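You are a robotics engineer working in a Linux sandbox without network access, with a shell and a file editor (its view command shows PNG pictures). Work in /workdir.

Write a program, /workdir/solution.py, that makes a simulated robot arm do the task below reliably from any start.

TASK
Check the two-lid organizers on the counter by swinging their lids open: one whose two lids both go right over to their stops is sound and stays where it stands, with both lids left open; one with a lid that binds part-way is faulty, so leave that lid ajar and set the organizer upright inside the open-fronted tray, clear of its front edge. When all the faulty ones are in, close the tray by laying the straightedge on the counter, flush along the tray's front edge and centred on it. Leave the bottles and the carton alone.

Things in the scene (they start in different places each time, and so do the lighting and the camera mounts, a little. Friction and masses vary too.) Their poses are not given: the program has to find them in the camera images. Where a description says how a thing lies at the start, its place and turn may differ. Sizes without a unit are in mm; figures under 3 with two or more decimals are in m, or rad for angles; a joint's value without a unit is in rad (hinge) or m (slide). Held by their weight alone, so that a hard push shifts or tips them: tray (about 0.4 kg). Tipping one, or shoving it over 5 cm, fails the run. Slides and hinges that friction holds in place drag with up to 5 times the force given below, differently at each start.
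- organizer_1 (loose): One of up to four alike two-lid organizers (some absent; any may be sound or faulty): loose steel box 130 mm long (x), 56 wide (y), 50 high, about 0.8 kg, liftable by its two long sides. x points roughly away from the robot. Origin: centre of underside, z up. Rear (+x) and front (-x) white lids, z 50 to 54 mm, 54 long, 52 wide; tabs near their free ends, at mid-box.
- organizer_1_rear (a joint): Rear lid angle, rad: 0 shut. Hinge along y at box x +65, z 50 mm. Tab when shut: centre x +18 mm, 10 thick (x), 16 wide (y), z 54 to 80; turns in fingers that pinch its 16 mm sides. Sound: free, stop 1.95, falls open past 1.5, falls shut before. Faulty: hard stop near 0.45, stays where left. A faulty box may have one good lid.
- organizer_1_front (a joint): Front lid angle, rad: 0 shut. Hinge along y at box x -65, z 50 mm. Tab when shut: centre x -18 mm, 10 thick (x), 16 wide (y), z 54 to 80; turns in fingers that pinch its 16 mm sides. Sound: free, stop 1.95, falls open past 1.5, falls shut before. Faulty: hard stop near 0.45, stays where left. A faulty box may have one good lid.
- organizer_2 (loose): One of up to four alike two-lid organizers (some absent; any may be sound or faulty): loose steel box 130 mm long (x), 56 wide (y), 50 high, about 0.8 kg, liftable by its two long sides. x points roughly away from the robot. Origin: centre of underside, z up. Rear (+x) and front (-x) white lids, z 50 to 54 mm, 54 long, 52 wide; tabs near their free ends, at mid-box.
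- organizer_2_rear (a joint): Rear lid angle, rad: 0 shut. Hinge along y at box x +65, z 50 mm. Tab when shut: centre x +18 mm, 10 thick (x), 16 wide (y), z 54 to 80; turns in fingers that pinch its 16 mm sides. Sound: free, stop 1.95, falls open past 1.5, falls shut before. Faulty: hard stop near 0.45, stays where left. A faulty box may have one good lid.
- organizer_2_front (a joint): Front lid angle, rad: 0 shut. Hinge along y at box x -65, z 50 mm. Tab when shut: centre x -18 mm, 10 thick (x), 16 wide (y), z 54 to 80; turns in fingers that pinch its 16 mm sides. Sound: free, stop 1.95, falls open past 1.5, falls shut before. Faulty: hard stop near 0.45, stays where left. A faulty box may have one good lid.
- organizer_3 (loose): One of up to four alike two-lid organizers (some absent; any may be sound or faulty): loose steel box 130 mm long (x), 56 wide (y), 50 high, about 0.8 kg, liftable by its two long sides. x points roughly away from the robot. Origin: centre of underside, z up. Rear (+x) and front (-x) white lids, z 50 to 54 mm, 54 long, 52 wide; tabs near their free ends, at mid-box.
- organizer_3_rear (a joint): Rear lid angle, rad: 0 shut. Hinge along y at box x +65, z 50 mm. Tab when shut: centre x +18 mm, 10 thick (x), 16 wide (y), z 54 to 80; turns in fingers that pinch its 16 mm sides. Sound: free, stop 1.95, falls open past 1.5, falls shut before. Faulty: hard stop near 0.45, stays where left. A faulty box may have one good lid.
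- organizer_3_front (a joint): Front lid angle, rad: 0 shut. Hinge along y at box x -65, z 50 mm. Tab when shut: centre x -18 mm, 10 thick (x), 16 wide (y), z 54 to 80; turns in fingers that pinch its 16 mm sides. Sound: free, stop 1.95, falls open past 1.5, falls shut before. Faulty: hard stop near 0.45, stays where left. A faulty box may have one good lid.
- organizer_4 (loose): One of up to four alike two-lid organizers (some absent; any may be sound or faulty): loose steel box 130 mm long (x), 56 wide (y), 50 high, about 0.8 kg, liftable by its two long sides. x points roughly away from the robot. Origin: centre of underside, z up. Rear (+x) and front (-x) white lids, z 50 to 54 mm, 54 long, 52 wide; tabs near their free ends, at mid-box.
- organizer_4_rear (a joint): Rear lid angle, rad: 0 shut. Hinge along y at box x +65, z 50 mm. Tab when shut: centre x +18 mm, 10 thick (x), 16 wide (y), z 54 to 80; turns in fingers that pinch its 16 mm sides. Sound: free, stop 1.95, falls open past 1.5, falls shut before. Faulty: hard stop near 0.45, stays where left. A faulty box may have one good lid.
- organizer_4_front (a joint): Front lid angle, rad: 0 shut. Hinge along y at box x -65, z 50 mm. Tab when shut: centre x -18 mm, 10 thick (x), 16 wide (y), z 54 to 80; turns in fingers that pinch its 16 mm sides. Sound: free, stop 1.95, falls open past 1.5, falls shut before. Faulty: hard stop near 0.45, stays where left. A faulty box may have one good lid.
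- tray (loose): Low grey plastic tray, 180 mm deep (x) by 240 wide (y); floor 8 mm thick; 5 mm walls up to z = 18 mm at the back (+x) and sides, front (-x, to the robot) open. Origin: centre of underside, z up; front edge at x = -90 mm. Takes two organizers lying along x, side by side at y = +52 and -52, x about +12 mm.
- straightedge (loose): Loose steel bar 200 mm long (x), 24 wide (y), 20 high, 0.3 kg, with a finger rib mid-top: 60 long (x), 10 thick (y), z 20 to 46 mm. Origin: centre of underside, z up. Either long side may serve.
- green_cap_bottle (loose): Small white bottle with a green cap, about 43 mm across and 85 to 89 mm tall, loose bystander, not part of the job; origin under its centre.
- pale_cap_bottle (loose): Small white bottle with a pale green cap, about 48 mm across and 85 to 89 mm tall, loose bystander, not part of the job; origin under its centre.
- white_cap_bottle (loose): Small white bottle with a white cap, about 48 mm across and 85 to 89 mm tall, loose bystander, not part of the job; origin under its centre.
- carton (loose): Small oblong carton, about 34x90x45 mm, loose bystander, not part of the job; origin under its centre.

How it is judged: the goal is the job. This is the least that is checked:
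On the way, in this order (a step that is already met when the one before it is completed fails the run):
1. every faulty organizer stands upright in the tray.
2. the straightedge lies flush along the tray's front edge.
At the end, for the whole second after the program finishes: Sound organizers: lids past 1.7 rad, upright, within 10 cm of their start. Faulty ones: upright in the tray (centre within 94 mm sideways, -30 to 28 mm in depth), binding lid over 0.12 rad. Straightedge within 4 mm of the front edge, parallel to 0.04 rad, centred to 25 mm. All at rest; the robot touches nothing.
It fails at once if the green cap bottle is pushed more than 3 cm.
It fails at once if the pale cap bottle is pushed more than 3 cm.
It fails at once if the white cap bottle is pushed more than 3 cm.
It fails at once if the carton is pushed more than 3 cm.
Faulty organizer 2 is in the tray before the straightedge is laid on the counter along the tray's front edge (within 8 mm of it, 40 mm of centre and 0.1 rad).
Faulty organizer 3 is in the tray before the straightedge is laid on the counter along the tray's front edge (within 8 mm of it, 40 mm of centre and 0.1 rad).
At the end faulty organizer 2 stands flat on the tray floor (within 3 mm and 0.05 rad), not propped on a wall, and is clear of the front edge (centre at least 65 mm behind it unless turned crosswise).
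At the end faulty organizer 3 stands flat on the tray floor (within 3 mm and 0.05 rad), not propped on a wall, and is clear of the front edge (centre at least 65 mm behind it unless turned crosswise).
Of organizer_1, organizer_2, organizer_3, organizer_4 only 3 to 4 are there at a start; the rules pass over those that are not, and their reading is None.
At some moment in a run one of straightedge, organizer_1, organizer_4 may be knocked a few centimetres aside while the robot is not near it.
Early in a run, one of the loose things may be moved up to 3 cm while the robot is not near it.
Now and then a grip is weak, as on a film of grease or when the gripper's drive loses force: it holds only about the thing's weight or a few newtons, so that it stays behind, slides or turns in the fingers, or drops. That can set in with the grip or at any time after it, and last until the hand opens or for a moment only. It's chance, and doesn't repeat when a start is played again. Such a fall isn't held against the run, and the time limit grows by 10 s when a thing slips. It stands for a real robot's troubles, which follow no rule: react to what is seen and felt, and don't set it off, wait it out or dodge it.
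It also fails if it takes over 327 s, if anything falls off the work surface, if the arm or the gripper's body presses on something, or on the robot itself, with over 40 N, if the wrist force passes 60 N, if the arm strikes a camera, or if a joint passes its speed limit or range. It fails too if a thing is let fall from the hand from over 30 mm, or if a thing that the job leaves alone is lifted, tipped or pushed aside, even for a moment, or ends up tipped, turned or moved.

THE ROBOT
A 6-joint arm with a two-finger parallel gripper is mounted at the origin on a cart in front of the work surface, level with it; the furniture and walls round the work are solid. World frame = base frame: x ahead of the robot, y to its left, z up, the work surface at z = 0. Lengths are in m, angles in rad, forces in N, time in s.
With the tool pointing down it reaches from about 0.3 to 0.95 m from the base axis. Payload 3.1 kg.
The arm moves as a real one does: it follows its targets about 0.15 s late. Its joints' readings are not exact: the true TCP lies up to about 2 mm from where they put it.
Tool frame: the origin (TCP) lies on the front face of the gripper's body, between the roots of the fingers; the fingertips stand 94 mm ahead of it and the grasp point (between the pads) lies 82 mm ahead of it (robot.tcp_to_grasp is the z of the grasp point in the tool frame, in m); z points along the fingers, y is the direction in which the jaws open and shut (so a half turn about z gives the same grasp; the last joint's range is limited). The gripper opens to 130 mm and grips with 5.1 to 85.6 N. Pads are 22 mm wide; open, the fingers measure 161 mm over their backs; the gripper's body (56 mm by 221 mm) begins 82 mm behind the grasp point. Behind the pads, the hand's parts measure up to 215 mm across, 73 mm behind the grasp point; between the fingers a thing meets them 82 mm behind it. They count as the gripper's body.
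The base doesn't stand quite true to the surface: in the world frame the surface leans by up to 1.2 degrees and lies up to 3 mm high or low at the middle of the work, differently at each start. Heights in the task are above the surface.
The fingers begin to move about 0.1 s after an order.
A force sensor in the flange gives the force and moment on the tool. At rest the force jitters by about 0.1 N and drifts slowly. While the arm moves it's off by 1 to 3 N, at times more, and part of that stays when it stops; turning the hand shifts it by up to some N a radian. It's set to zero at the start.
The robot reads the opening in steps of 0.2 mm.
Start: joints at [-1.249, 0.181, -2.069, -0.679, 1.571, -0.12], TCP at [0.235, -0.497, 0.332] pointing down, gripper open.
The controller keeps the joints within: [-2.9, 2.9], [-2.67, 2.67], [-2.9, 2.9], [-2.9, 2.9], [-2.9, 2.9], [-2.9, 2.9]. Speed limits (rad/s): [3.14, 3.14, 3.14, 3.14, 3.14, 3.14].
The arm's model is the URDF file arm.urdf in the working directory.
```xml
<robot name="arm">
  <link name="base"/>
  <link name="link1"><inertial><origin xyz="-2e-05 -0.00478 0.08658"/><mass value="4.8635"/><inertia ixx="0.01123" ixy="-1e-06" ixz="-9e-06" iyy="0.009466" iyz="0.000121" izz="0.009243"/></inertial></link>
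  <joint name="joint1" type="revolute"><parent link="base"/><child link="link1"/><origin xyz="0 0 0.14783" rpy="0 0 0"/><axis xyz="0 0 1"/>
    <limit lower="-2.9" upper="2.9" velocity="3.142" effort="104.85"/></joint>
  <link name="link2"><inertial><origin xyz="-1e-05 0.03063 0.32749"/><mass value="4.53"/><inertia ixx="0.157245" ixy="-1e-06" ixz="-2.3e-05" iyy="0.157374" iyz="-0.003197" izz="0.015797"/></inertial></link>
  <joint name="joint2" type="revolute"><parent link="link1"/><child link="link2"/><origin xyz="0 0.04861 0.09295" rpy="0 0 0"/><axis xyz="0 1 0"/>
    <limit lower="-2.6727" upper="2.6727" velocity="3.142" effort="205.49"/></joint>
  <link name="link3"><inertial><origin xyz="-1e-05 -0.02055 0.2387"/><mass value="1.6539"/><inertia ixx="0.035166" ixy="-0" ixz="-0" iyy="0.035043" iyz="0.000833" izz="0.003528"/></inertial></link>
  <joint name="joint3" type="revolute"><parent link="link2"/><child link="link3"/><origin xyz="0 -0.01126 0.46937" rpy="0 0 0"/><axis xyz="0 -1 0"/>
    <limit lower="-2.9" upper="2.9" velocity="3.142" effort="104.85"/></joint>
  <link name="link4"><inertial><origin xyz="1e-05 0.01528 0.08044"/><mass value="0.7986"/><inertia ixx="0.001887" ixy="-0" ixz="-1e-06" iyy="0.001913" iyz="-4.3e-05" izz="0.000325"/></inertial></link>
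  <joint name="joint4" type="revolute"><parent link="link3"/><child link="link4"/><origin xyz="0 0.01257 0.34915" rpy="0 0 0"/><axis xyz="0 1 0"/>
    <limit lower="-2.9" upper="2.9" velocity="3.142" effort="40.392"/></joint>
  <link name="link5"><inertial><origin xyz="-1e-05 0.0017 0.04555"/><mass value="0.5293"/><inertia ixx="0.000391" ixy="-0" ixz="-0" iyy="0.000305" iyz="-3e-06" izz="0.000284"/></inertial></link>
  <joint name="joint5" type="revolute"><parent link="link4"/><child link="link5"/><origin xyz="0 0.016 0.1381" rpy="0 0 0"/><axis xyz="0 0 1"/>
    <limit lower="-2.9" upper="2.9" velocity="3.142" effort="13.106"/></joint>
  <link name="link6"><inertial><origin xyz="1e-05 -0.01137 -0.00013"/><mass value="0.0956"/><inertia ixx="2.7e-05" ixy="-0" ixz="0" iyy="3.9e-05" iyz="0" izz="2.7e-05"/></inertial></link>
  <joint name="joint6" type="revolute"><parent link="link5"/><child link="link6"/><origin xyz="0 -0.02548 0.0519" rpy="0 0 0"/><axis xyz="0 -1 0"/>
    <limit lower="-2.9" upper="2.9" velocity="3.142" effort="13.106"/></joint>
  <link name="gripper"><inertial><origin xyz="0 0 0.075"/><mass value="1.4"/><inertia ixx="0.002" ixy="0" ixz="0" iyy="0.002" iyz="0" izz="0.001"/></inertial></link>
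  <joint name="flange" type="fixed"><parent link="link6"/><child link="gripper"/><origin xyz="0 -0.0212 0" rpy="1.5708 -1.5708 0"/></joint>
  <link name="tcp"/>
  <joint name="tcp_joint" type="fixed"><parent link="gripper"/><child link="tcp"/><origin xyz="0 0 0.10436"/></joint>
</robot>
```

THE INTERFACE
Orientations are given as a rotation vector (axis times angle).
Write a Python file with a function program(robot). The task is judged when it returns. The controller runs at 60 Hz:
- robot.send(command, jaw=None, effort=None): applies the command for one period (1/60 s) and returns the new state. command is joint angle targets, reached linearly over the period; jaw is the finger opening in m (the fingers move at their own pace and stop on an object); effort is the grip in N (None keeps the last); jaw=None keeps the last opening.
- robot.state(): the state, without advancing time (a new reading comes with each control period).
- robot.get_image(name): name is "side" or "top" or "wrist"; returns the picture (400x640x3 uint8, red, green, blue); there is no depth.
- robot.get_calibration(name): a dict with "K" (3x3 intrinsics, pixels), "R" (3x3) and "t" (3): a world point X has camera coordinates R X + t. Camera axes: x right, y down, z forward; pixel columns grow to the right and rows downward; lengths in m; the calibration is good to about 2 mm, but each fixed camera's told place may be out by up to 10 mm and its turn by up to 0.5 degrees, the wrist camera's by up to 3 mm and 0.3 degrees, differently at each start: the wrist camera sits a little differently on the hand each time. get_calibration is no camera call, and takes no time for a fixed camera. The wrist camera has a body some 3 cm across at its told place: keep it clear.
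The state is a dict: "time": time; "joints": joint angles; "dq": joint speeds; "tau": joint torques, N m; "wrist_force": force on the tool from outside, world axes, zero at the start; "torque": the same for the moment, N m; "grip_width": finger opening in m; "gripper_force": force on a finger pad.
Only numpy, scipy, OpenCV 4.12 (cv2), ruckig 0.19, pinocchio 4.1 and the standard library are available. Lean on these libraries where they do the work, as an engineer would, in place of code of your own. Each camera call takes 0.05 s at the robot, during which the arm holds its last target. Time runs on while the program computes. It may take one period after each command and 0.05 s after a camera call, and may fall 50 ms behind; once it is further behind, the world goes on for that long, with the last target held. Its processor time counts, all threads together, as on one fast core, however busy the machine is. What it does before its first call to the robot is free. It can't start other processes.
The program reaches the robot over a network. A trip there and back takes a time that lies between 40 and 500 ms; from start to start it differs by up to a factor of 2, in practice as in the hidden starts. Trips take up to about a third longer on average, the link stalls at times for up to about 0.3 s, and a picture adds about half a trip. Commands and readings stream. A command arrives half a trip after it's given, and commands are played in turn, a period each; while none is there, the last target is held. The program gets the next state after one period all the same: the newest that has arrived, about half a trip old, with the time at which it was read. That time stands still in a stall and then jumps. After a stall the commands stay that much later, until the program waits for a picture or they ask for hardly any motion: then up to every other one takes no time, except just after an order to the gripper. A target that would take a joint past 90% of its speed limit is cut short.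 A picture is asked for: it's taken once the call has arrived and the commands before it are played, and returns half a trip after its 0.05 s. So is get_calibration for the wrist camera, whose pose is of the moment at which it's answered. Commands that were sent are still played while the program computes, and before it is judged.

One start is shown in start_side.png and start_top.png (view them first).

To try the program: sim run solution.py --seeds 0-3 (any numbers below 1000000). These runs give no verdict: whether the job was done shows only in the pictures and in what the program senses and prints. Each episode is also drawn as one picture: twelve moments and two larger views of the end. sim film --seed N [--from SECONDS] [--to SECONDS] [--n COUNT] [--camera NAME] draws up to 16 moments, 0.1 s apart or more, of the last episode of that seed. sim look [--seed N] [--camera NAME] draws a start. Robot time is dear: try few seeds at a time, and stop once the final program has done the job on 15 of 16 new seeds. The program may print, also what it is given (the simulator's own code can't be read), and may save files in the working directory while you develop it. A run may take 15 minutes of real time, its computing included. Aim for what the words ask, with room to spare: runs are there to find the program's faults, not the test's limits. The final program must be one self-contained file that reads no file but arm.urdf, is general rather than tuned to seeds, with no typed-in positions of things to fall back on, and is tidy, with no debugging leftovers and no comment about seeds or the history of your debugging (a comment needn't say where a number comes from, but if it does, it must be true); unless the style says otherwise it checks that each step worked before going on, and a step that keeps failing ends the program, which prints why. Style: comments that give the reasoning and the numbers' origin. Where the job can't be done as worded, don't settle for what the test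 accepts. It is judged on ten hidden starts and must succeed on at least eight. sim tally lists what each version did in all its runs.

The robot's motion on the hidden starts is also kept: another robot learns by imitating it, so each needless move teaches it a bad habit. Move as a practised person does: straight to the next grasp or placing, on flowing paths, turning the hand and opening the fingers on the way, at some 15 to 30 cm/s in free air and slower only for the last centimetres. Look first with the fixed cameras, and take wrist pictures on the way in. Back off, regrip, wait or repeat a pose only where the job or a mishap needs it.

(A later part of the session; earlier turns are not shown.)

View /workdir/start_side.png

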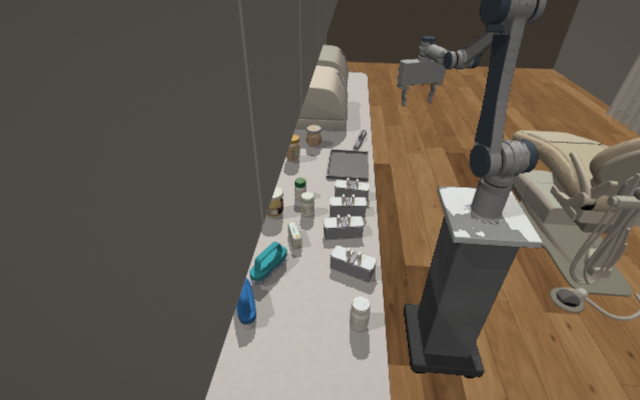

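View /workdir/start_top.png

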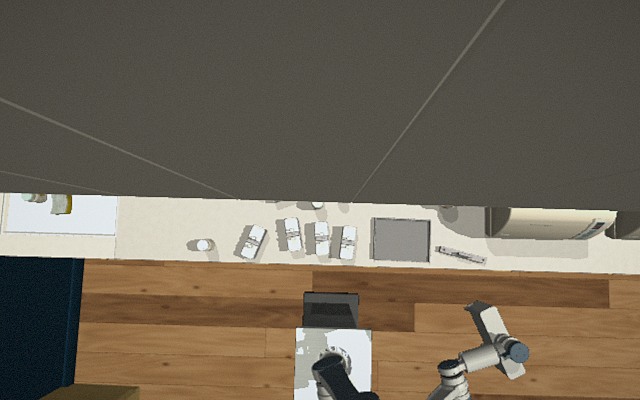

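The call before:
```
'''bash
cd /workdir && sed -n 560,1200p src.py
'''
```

```text
        return self.holds(width)

    def holds(self, width):
        return self.state['grip_width'] > width - 4 * MM

    def release(self, jaw):
        self.jaw = jaw
        self.hold(0.2)    # the fingers start 0.1 s after the order, and the arm lags too

    def view_of(self, image, covered=()):
        self.state = self.robot.state()
        tool = self.tool(self.state['joints'])
        return View(image, self.K, tool * self.mount,
                    [*covered, *(transform(tool, part) for part in hand_cover(self.state['grip_width']))])

    def look(self, covered=()):
        self.hold(0.25)    # the lagging arm comes to rest, so that the joints read after the picture hold for it
        self.view = self.view_of(self.robot.get_image('wrist'), covered)
        return self.view


# ---------------------------------------------------------------------------------- the job

TRIES = 4
FOUND = 0.5       # support from which a thing counts as seen
HOVER = 0.155     # grasp point's height for travel and pictures; open lids reach 104 mm, bottles 89
OVERVIEW = 0.25   # for a wider picture, with the wrist still under the wall cabinets (about 0.6 m up)
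TOUCH = 2.0       # N upward on the hand, over its reading when empty: the thing in it stands on something
BUMP = 12.0       # N upward on the hand: the fingers have come down on something

TAB_WIDTH, TAB_JAW = 16 * MM, 30 * MM
TAB_EFFORT = 5.1  # the lightest grip, since the tab has to turn between the pads
TAB_PIVOT = np.array([47, 0, 22.5]) * MM    # in the lid's frame: the middle of the pads' hold on the tab
TAB_RISE = 3.5 * MM    # grasp point above that pivot: the fingers' corners then clear the lid by 4 mm
# A lid is led slowly to FEEL_TO, and on to LET_GO_AT once the arm has passed PAST_BIND unhindered.
PAST_BIND, FEEL_TO, LET_GO_AT = 0.64, 0.72, 1.88
# At a bound lid the hand starts to lift one end of the 0.8 kg box. That was measured to pull it down
# by 5 to 8 N, against up to 2 N for a free lid led slowly and 4 N while speeding up.
BIND_FORCE, BIND_FORCE_FAST = 3.5, 5.0
AJAR = 0.19       # a sound lid falls shut, so one that is seen standing at this angle binds

# Fingertips 26 mm up: over the tray's walls and the bar's body, and the hand's body over open lids.
GRASP_HEIGHT = 38 * MM
BOX_WIDTH, BOX_JAW, RIB_WIDTH, RIB_JAW = 56 * MM, 66 * MM, 10 * MM, 28 * MM
CARRY_EFFORT = 16.0    # ample for 0.8 kg, yet the pads slip rather than force a thing into the counter
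DRAG_EFFORT = 40.0     # firm, to keep an organizer upright while it is slid by its tab
HIGH_CARRY, LOW_CARRY = 0.12, 0.035    # a carried thing's underside: over open lids, or over the tray's walls
TRAY_FLOOR, TRAY_FRONT = 8 * MM, -90 * MM
SLOT_X, SLOT_Y = 11 * MM, 56 * MM      # 4 mm wider than the task's places, to leave the hand room between
# Points in an organizer's frame: its rim, and the space that the open fingers and the box pass on the
# way down and up. A finger is 10 mm thick up to 29 mm from its tip and 17 mm higher up (see hand_outline).
FOOTPRINT = grid(spread(65, 13), (-27, 0, 27), (30,)) * MM
GRASP_ROOM = np.vstack([grid((-11, 0, 11), (-43, -34, 34, 43), range(26, 112, 6)),
                        grid((-11, 0, 11), (-50, 50), range(64, 112, 6)),
                        grid(spread(65, 13), (-24, 0, 24), range(62, 112, 6))]) * MM
# Points in the straightedge's frame: the bar, its rib and the fingers on it.
HELD_BAR = np.vstack([grid(spread(100, 10), (-12, 12), (0, 20)), grid((-30, 0, 30), (0,), (46,)),
                      grid((-11, 11), (-22, 0, 22), range(26, 112, 14))]) * MM
FLUSH_X = TRAY_FRONT - 12 * MM


def is_faulty(box):
    return any(AJAR <= angle < OPEN for angle in box.lids.values())


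def overhang(first, second):
    """Area (mm2) by which the open lids of one organizer would stand over another, or its finger room."""
    def rectangle(box, x, y):
        return cv2.convexHull((transform(box.pose, grid((-x, x), (-y, y), (0,)) * MM)[:, :2] / MM).astype('f4'))
    lids = [rectangle(first, 92, 28), rectangle(first, 114, 10)]
    room = [rectangle(second, 65, 30), rectangle(second, 15, 52)]
    return sum(cv2.intersectConvexConvex(a, b)[0] for a, b in itertools.product(lids, room))


class Job:
    def __init__(self, robot):
        self.robot = robot
        self.fixed = [self.fixed_view('side'), self.fixed_view('top')]
        self.arm, self.counter = Arm(robot), Counter()
        self.tray = Thing('the tray', TRAY)
        self.bar = Thing('the straightedge', STRAIGHTEDGE)
        self.boxes, self.in_tray = [], []
        self.tray_seen = False    # from close by
        self.dropped = False      # something has fallen, perhaps on something else
        self.empty_hand = 0.0     # upward force read just before the last grasp

    # ------------------------------------------------------------------------------ finding things

    def fixed_view(self, name):
        calibration = self.robot.get_calibration(name)
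        return View(self.robot.get_image(name), calibration['K'], camera_pose(calibration))

    def survey(self):
        """Rough poses of everything, from the pictures taken before the arm moves."""
        def support(thing, pose):
            # Fitted closely, the real things were measured at 0.7 or more, look-alikes at 0.5 or less.
            s = np.mean([locate(view, thing, pose, self.boxes, 0.021, 0.08, MM)[0] for view in self.fixed])  #DEV
            print('survey', thing.name, round(s, 2), np.round(hand_pose(pose), 3)); return s  #DEV
            return np.mean([locate(view, thing, pose, self.boxes, 0.021, 0.08, MM)[0] for view in self.fixed])

        found = survey(self.fixed, TRAY, spread(0.3, 0.06), 3)
        self.tray.pose = next((pose for pose in found if support(self.tray, pose) > 0.6), found[0])
        shut = {FRONT: SHUT, REAR: SHUT}
        sample = Thing('an organizer', ORGANIZER, lids=shut)
        for pose in survey(self.fixed, sample.shape(), spread(0.72, 0.12), 5, [(self.tray.pose, (0.10, 0.13))]):
            if len(self.boxes) < 4 and support(sample, pose) > 0.6:
                self.boxes.append(Thing(f'the organizer from y = {pose.translation[1]:+.2f}', ORGANIZER, pose, dict(shut)))
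        if len(self.boxes) < 3:
            raise Failed('the fixed cameras show fewer than three organizers')
        # The thin bar is easily confused with other long edges, so the wrist picture has a say too.
        view = self.arm.view
        taken = [(self.tray.pose, (0.13, 0.14))] + [(box.pose, (0.10, 0.06)) for box in self.boxes]
        found = survey(self.fixed + [view], STRAIGHTEDGE, np.arange(0, np.pi, 0.09), 3, taken)
        fits = (locate(view, self.bar, pose, [], 0.04, 0.1, 8 * MM) for pose in found)
        self.bar.pose = next((pose for score, pose in fits if score > 0.62), found[0])
        print('bar', np.round(hand_pose(self.bar.pose), 3), np.round(hand_pose(found[0]), 3))  #DEV

    def order(self):
        """Work along the row, but never let open lids stand over an organizer still to be handled."""
        def cost(boxes):
            stops = [self.tray.pose.translation] + [box.pose.translation for box in boxes]
            travel = np.linalg.norm(np.diff(stops, axis=0), axis=1).sum()
            return travel + 0.01 * sum(overhang(a, b) for a, b in itertools.combinations(boxes, 2))
        return min(itertools.permutations(self.boxes), key=cost)

    def others(self, thing):
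        return [other for other in self.boxes + [self.bar] if other is not thing]

    def floor_under(self, thing, pose):
        """Height above the counter of what a thing would stand on at `pose`."""
        x, y, _ = self.tray.pose.actInv(pose.translation)
        return TRAY_FLOOR * (thing is not self.tray and abs(x) < 90 * MM and abs(y) < 120 * MM)

    def resting(self, thing, pose):
        return self.counter.rest(pose, self.floor_under(thing, pose))

    def best_fit(self, view, thing, guesses, reach, turn, enough):
        """(support, pose, lids) of the best fit. If the lids as believed do not fit well `enough`,
        they are also tried as having bound or fallen shut."""
        choices = [dict.fromkeys([angle, SHUT, min(angle, BINDS_AT)]) for angle in thing.lids.values()]
        # The bar's outline says too little about its distance: it is taken to lie on the counter.
        doubt = 0.015 if thing.propped else 0.3 * MM if thing is self.bar else self.counter.doubt(thing.pose)
        fits = []
        for angles, guess in itertools.product(itertools.product(*choices), guesses):
            trial = replace(thing, lids=dict(zip(thing.lids, angles)))
            fits.append((*locate(view, trial, guess, self.others(thing), reach, turn, doubt), trial.lids))
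            print('   try', angles, round(guess.translation[2], 3), round(fits[-1][0], 2), np.round(hand_pose(fits[-1][1]) * 1000), round(lean_of(fits[-1][1]), 2)) if len(fits) > 1 or thing.propped else 0  #DEV
            if fits[-1][0] > enough:
                break
        return max(fits, key=lambda fit: fit[0])

    def see(self, view, thing, reach, turn, need=FOUND, enough=0.6):
        """Update a thing's pose from a wrist picture; False if it does not show where expected."""
        guess = thing.pose if thing.propped else self.resting(thing, thing.pose)
        support, pose, lids = self.best_fit(view, thing, [guess], reach, turn, enough)
        print(f"  see {thing.name[4:]} t={self.arm.state['time']:.1f} sup {support:.2f}", np.round(hand_pose(pose) * 1000, 1), 'moved', np.round((hand_pose(pose) - hand_pose(guess)) * 1000, 1))  #DEV
        LOG.append((view, replace(thing, lids=lids).shape(), pose, thing.name))  #DEV
        if support < need:
            return False
        thing.lids = lids
        if not thing.propped:
            # The counter's plane pools the heights seen; a raised lid's angle is too unsure to judge one by.
            if thing is not self.bar and not any(lids.values()):
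                self.counter.add(pose.translation - [0, 0, self.floor_under(thing, pose)])
            pose = view.fit(outline(thing.shape(), pose, view), pose, self.resting(thing, pose),
                            [1, 1, 0.5 * MM, 0.005, 0.005, 1], (1.2, 1, 1))
        thing.pose = pose
        return True

    def hover(self, thing, back=0.04, height=HOVER):
        """Where to stop over a thing: a little back, as the camera sits 65 mm ahead of the fingers."""
        yaw = yaw_of(thing.pose)
        if thing is self.bar:    # either way round will do; 2 rad keeps the last joint in its range
            yaw = min((y for y in yaw + np.pi * np.arange(-1, 2) if abs(y) < 2),
                      key=lambda y: abs(y - self.arm.target[3]))
        if thing.propped:
            height = max(height, thing.pose.translation[2] + HOVER)
        return hand_pose(pose_at(*self.counter.rest(thing.pose).translation, yaw), x=-back, z=height)

    def find(self, thing, reach=0.02, turn=0.15):
        """Look at a thing from where the hand is; search for it if it is not there."""
        view = self.arm.look()
        return view if self.see(view, thing, reach, turn) else self.search(thing)

    def search(self, thing):
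        """Find a thing that has fallen or been shoved. It may have turned, come to lie on
        something, or had its lids thrown shut."""
        self.arm.move(Leg(self.hover(thing, height=OVERVIEW)))
        view = self.arm.look()
        turn = 1.5 if thing is self.bar else 0.9
        thing.propped = False
        level = self.best_fit(view, thing, [self.resting(thing, thing.pose)], 0.11, turn, 0.68)
        support, pose, lids = level
        if support < 0.68:
            thing.propped = True
            guesses = [self.counter.rest(thing.pose, height) for height in (0.01, 0.035, 0.06)]
            support, pose, lids = self.best_fit(view, thing, guesses, 0.11, turn, 0.68)
            above = pose.translation[2] - self.resting(thing, pose).translation[2]
            thing.propped = support > level[0] and (lean_of(pose) > 0.08 or above > 12 * MM)
            support, pose, lids = max(level, (support, pose, lids), key=lambda fit: fit[0])
        thing.pose, thing.lids = pose, lids
        LOG.append((view, thing.shape(), thing.pose, 'search'))  #DEV
        if support < FOUND - 0.1:
            raise Failed(f'{thing.name} is not to be seen standing anywhere near its last place')
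        self.arm.move(Leg(self.hover(thing, 0.055, 0.17)))
        view = self.arm.look()
        if not self.see(view, thing, 0.015, 0.1):
            raise Failed(f'{thing.name} cannot be made out from close by')
        return view

    # ------------------------------------------------------------------------------ lids

    @staticmethod
    def tab_pose(box, end, angle):
        """The hand's pose for pinching the tab of a lid that stands at `angle`."""
        x, _, z = lid_frame(end, angle).act(TAB_PIVOT)
        return hand_pose(box.pose, x, 0, z + TAB_RISE)

    def swing(self, box, end, unloaded, extra):
        """Lead the pinched tab round its hinge; returns the angle at which the lid should now stand.
        `unloaded` is the upward force read with the fingers empty, `extra` more pull to put up with."""
        arm = self.arm
        angles = np.arange(0, OPEN, 0.02)
        generator, now, out = ruckig.Ruckig(1, DT), ruckig.InputParameter(1), ruckig.OutputParameter(1)
        now.current_position, now.target_position = [box.lids[end]], [FEEL_TO]
        now.max_velocity, now.max_acceleration, now.max_jerk = [0.8], [6.0], [50.0]
        arc, verdict = np.array([self.tab_pose(box, end, angle)[:3] for angle in angles]), None
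        for _ in range(round(6 / DT)):
            done = generator.update(now, out) == ruckig.Result.Finished
            out.pass_to_input(now)
            arm.send(self.tab_pose(box, end, out.new_position[0]))
            angle = angles[np.linalg.norm(arc - arm.measured()[:3], axis=1).argmin()]
            limit, readings = (BIND_FORCE_FAST, 14) if verdict == OPEN else (BIND_FORCE, 5)
            pull = unloaded - arm.upward_force(readings)
            TRACE[-1].append((arm.state['time'], out.new_position[0], angle, pull, *arm.state['wrist_force'], arm.state['grip_width'], arm.state['gripper_force']))  #DEV
            if not arm.holds(TAB_WIDTH):
                break
            if verdict != BINDS_AT and BINDS_AT < angle < 1.2 and pull > limit + extra:
                # Go back to the stop, so that the box stands flat again before the fingers open.
                verdict, now.target_position, now.max_velocity = BINDS_AT, [BINDS_AT + 0.06], [1.5]
            elif verdict is None and angle > PAST_BIND:
                verdict, now.target_position, now.max_velocity = OPEN, [LET_GO_AT], [2.2]
            elif verdict is not None and done:
                return verdict
        return OPEN if angle > 1.5 else min(angle, BINDS_AT)    # the tab slipped out; a picture will tell

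    def swing_lids(self, box, ends, extra):
        """Swing these lids in turn, and end where the camera sees the whole organizer."""
< truncated lines 249-295 >
...en in a fixed camera's picture."""
        support, pose = locate(view, box, box.pose, self.others(box), 0.08, 0.5)
        hiding = placed(box.body, pose)

        def lid_support(end, angle):
            return view.support(outline(lid_shape(end, angle), pose, view, hiding, piece_px=5), pose)
        print('  final', round(support, 2), np.round((pose.translation - box.pose.translation) * 1000), [[round(float(lid_support(e, a)), 2) for a in (OPEN, SHUT)] for e in box.lids])  #DEV
        return support > FOUND and all(lid_support(end, OPEN) > lid_support(end, SHUT) for end in box.lids)

    # ------------------------------------------------------------------------------ carrying

    def come_down(self, *legs):
        """Move in to a grasp; False if the fingers land on something instead."""
        free = self.arm.upward_force(8)
        if self.arm.move(*legs, until=lambda: self.arm.upward_force(2) - free > BUMP):
            print('  BUMP')  #DEV
            self.arm.move(Leg(raised(self.arm.measured(), 0.01)))
            return False
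        return True

    def pick(self, thing, width, jaw):
        """Grasp a thing at its middle; returns the hand's pose, or None after a miss."""
        arm = self.arm
        grasp = np.append(thing.pose.act(np.array([0, 0, GRASP_HEIGHT])), self.hover(thing)[3])
        arm.jaw = jaw + 0.05 * lean_of(thing.pose) * thing.propped    # a leaning thing is wider
        # Straight down from above the tabs and open lids.
        lined_up = [Leg(raised(grasp, 0.08))] if thing.lids else []
        if self.come_down(*lined_up, Leg(raised(grasp, 0.03)), Leg(grasp, SLOW)):
            self.empty_hand = arm.upward_force(12)
            if arm.grip(width, CARRY_EFFORT):
                return grasp
        self.let_go(thing, jaw)
        return None

    @staticmethod
    def note_place(thing, hand):
        thing.pose, thing.propped = pose_at(*raised(hand, -GRASP_HEIGHT)), False

    def carry(self, thing, width, *legs):
        """Move with a thing in hand; False if it was lost on the way. Either way its pose is kept up."""
        arm = self.arm
        lost = arm.move(*legs, until=lambda: not arm.holds(width))
        print('  LOST', np.round(arm.measured(), 3)) if lost else 0  #DEV
        self.note_place(thing, arm.halted_at if lost else arm.target)
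        return not lost

    def set_down(self, thing, width, goal, *way):
        """Take a thing along `way` and lower it until it presses on its place; False if it is lost first."""
        arm = self.arm
        TRACE.append([])  #DEV

        def unburdened():
            TRACE[-1].append((arm.state['time'], arm.target[2] - goal[2], arm.measured()[2] - goal[2], *arm.state['wrist_force'], arm.state['grip_width'], arm.state['gripper_force']))  #DEV
            off = arm.measured() - goal
            arrived = np.linalg.norm(off[:2]) < 0.008 and off[2] < 0.028    # it may hang low, by a pad's length
            return (arrived and arm.upward_force(2) > self.empty_hand + TOUCH) or not arm.holds(width)

        touched = (arm.move(*way, Leg(raised(goal, 4 * MM), SLOW), Leg(raised(goal, -1.5 * MM), CREEP),
                            until=unburdened) or arm.settle(unburdened))
        print('  set down', touched, np.round((arm.measured() - goal) * 1000, 1))  #DEV
        held = arm.holds(width)
        if touched and held:    # the commands have run on ahead of the readings: take back the excess
            arm.move(Leg(np.r_[arm.target[:2], arm.measured()[2], arm.target[3]], SLOW))
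        self.note_place(thing, arm.target if held else arm.halted_at)
        return held

    def let_go(self, thing, jaw):
        """Open the fingers, and go straight up to where the camera sees the thing."""
        arm = self.arm
        arm.release(jaw)
        over = self.hover(thing, 0.055, 0.18)
        arm.move(Leg(np.r_[arm.target[:2], max(over[2] - 0.035, arm.target[2]), arm.target[3]]), Leg(over))

    def look_at_tray(self, held=None):
        """Fix the tray's pose from above its middle; it may have been moved since the survey."""
        covered = [b.corners() for b in placed(held.shape(), held.pose)] if held else []
        if not self.see(self.arm.look(covered), self.tray, 0.07, 0.25):
            raise Failed('the tray is not to be seen')
        self.tray_seen = True

    def over_tray(self):
        return hand_pose(self.counter.rest(self.tray.pose), -0.015, 0, HIGH_CARRY + GRASP_HEIGHT)

    def is_clear(self, thing, points, poses, margin):
        """Whether points of a thing's frame stay `margin` away from everything else known, at all these poses."""
        swept = np.vstack([transform(pose, points) for pose in poses])
        return not any((np.abs(transform(b.pose.inverse(), swept)) < b.half + margin).all(1).any()
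                       for other in self.others(thing) for b in placed(other.shape(), other.pose))

    def has_room(self, box):
        """Whether the fingers fit beside an organizer; a knock or a fall may have brought a neighbour close."""
        for other in self.boxes:
            x, y, _ = box.pose.actInv(other.pose.translation)
            if other is not box and abs(x) < 0.17 and abs(y) < 0.15:
                self.see(self.arm.view, other, 0.06, 0.4, need=0.6, enough=0.0)
        return self.is_clear(box, GRASP_ROOM, [box.pose], 1.5 * MM)

    def roomier_place(self, box):
        """The nearest pose with finger room that an organizer can be slid to: not back towards the
        bottles, nor to the counter's edge, nor against the tray."""
        for dx, dy in sorted(grid(np.arange(-6, 1) * 0.01, spread(0.04, 0.005)), key=np.linalg.norm):
            way = [box.pose * pose_at(share * dx, share * dy, 0) for share in (0.3, 0.65, 1)]
            x, y, _ = transform(self.tray.pose.inverse() * way[-1], FOOTPRINT).T / MM
            if self.floor_under(box, box.pose):
                free = x.max() < 83 and np.abs(y).max() < 113
            else:
                free = not ((np.abs(x) < 92) & (np.abs(y) < 122)).any() and way[-1].translation[0] > SURVEY_X[0]
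            if free and self.is_clear(box, GRASP_ROOM, way[-1:], 5 * MM) and self.is_clear(box, FOOTPRINT, way, -MM):
                return way[-1]
        raise Failed(f'there is no room for the fingers round {box.name}')

    def slide_clear(self, box):
        """Slide a faulty organizer away from its neighbour by the tab of its ajar lid."""
        arm, place = self.arm, self.roomier_place(box)
        print(f'sliding {box.name} clear of its neighbour')
        print('  by', np.round(box.pose.actInv(place.translation), 3))  #DEV
        end = max(box.lids, key=lambda end: -1 if box.lids[end] == OPEN else box.lids[end])
        tab, arm.jaw = self.tab_pose(box, end, box.lids[end]), TAB_JAW
        if self.come_down(Leg(raised(tab, 0.035)), Leg(tab, SLOW)) and arm.grip(TAB_WIDTH, DRAG_EFFORT):
            # It can rock by some 7 mm before it slides, so the hand goes that much farther.
            shift = place.translation - box.pose.translation
            arm.move(Leg(tab + np.append(shift * (1 + 7 * MM / max(np.linalg.norm(shift), MM)), 0), SLOW))
            arm.hold(0.15)
            box.pose = place
        self.let_go(box, TAB_JAW)
        self.read_lids(self.find(box, 0.04, 0.3), box)

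    # ------------------------------------------------------------------------------ the tray

    def is_stowed(self, box):
        """Flat on the tray's floor, well clear of its front edge, and leaving the other half free."""
        x, y, _ = transform(self.tray.pose.inverse() * box.pose, ORGANIZER[0].corners()).T / MM
        print('  in tray', np.round(hand_pose(self.tray.pose.actInv(box.pose)) * 1000, 1))  #DEV
        room = len(self.in_tray) == 2 or y.min() > 5 or y.max() < -5
        return not box.propped and -75 < x.min() and x.max() < 85 and np.abs(y).max() < 113 and room

    def stow(self, box):
        """One attempt at taking an organizer to its place; ends with a picture of where it is."""
        grasp = self.pick(box, BOX_WIDTH, BOX_JAW)
        if grasp is None:
            return self.find(box)
        # Beside the one that is in already. The first goes to the far side, so that the second need not
        # be carried over it, unless it has fallen into the tray.
        beside = next((other for other in self.in_tray if other is not box), box)
        y = -np.sign(self.tray.pose.actInv(beside.pose.translation)[1]) * SLOT_Y
        if beside is box and self.floor_under(box, box.pose):
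            y = -y
        way = [Leg(np.r_[grasp[:2], max(self.over_tray()[2], grasp[2] + 0.05) + 5 * MM, grasp[3]])]
        if not self.tray_seen:
            if not self.carry(box, BOX_WIDTH, *way, Leg(self.over_tray(), blend=0.8)):
                return self.recover(box, grasp)
            self.look_at_tray(box)
            way = []
        goal = hand_pose(self.tray.pose, SLOT_X, y, TRAY_FLOOR + GRASP_HEIGHT)
        way += [Leg(raised(goal, HIGH_CARRY - TRAY_FLOOR), blend=0.8), Leg(raised(goal, 0.02), blend=0.8)]
        if not self.set_down(box, BOX_WIDTH, goal, *way):
            return self.recover(box, grasp)
        self.let_go(box, BOX_JAW)
        return self.find(box)

    def recover(self, thing, grasp):
        """Find a thing that has left the hand. If it never left the counter it is where it was."""
        print(f'{thing.name} slipped from the fingers')
        self.arm.jaw = TAB_JAW    # narrow fingers hide less of the picture
        if np.linalg.norm(thing.pose.translation[:2] - grasp[:2]) < 0.01:
            self.arm.move(Leg(self.hover(thing, 0.055, 0.17)))
            return self.find(thing, 0.04, 0.4)
        self.dropped = True
        return self.search(thing)

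    def put_in_tray(self, box):
        for _ in range(TRIES + 1):
            if not box.propped and not self.has_room(box):
                self.slide_clear(box)
                continue
            view = self.stow(box)
            self.read_lids(view, box)
            if self.floor_under(box, box.pose):
                self.see(view, self.tray, 0.03, 0.15)    # a clear sight of it, and a fall may have shifted it
            if self.is_stowed(box):
                return self.open_lids(box)               # in case the binding lid was jolted shut
        raise Failed(f'{box.name} could not be set in the tray')

    def is_flush(self):
        """Well inside the task's 4 mm, 25 mm and 0.04 rad; a seeming overlap can only be an error of sight."""
        x, y, _, yaw = hand_pose(self.tray.pose.inverse() * self.bar.pose)
        print('  bar', np.round([(x - FLUSH_X) * 1000, y * 1000, wrap(yaw - np.pi / 2, np.pi) * 1000], 1))  #DEV
        return (not self.bar.propped and -2.5 * MM < x - FLUSH_X < 4 * MM and abs(y) < 15 * MM
                and abs(wrap(yaw - np.pi / 2, np.pi)) < 0.025)

    def way_is_clear(self, *stops):
        """Whether the held straightedge passes every organizer by 1 cm on its way through these hand poses."""
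        poses = [pose_at(*raised(pose, -GRASP_HEIGHT))
                 for a, b in itertools.pairwise(stops) for pose in np.linspace(a, b, 30)]
        return self.is_clear(self.bar, HELD_BAR, poses, 0.01)

    def lay_bar(self):
        """One attempt at laying the straightedge; ends with a picture of where it is."""
        arm, bar = self.arm, self.bar
        grasp = self.pick(bar, RIB_WIDTH, RIB_JAW)
        if grasp is None:
            return self.find(bar)
        turn = np.copysign(np.pi / 2, grasp[3] - yaw_of(self.tray.pose))

        def at(gap, height=0.0, y=0.0):
            return hand_pose(self.counter.rest(self.tray.pose), FLUSH_X - gap, y, GRASP_HEIGHT + height, turn)

        # Keep low if the organizers allow: straight there, or lined up first and in along the tray's front.
        up, over = raised(grasp, LOW_CARRY), at(6 * MM, LOW_CARRY)
        lined_up = at(6 * MM, LOW_CARRY, 0.7 * self.tray.pose.actInv(grasp[:3])[1])
        stops = next((s for s in ([up, over], [up, lined_up, over]) if not bar.propped and self.way_is_clear(*s)), None)
        if stops is None:    # over the top, and down 22 mm out, past any open front lid's tab
            high = at(22 * MM, HIGH_CARRY)
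            stops = [np.r_[grasp[:2], max(high[2], up[2]), grasp[3]], high, at(22 * MM, LOW_CARRY)]
        print('  carry', len(stops), np.round(stops[0][2], 3))  #DEV
        way = [Leg(stop, blend=0.8) for stop in stops] + [Leg(at(4 * MM, 0.018))]
        # Having felt the counter, ease off it and slide to 2 mm past the edge as seen,
        # so that the bar ends up touching the tray whichever way the sight errs.
        if not (self.set_down(bar, RIB_WIDTH, at(4 * MM), *way)
                and self.carry(bar, RIB_WIDTH, Leg(raised(arm.target, 1.5 * MM), SLOW),
                               Leg(np.r_[at(-2 * MM)[:2], arm.target[2] + MM, at(0)[3]], CREEP))):
            return self.recover(bar, grasp)
        arm.hold(0.15)
        self.let_go(bar, RIB_JAW)
        return self.find(bar)

    def close_tray(self):
        self.arm.jaw = RIB_JAW
        if not self.tray_seen:
            self.arm.move(Leg(self.over_tray()))
            self.look_at_tray()
        self.arm.move(Leg(self.hover(self.bar)))
        self.find(self.bar, 0.08, 0.6)
        for _ in range(TRIES):
            view = self.lay_bar()
            if np.linalg.norm(self.bar.pose.translation - self.tray.pose.translation) < 0.15:
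                self.see(view, self.tray, 0.01, 0.05)
            if self.is_flush():
                return
        raise Failed('the straightedge could not be laid flush')

    def deal_with_faulty(self, box):
        if len(self.in_tray) == 2:
            raise Failed('a third organizer is faulty, and the tray takes only two')
        self.in_tray.append(box)
        self.dropped = False
        self.put_in_tray(box)
        first = self.in_tray[0]
        if self.dropped and first is not box:    # it may have fallen on the first
            self.visit(first)
            if self.is_stowed(first):
                self.open_lids(first)
            else:
                self.put_in_tray(first)

    def run(self):
        self.survey()
        for box in self.order():
            self.visit(box)
            self.open_lids(box)
            print(box.name, 'is faulty' if is_faulty(box) else 'is sound')
            if is_faulty(box):
                self.deal_with_faulty(box)
        self.close_tray()
        # A knock may have thrown a sound organizer's lid shut; the side camera shows that without a move.
        view = self.fixed_view('side')
        for box in self.boxes:
            if box not in self.in_tray and not self.looks_open(view, box):
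                self.visit(box)
                self.open_lids(box)


def program(robot):
    cv2.setNumThreads(1)    # processor time counts for all threads together
    try:
        Job(robot).run()
        print('done')
    except Failed as reason:
        print('stopped:', reason)
```

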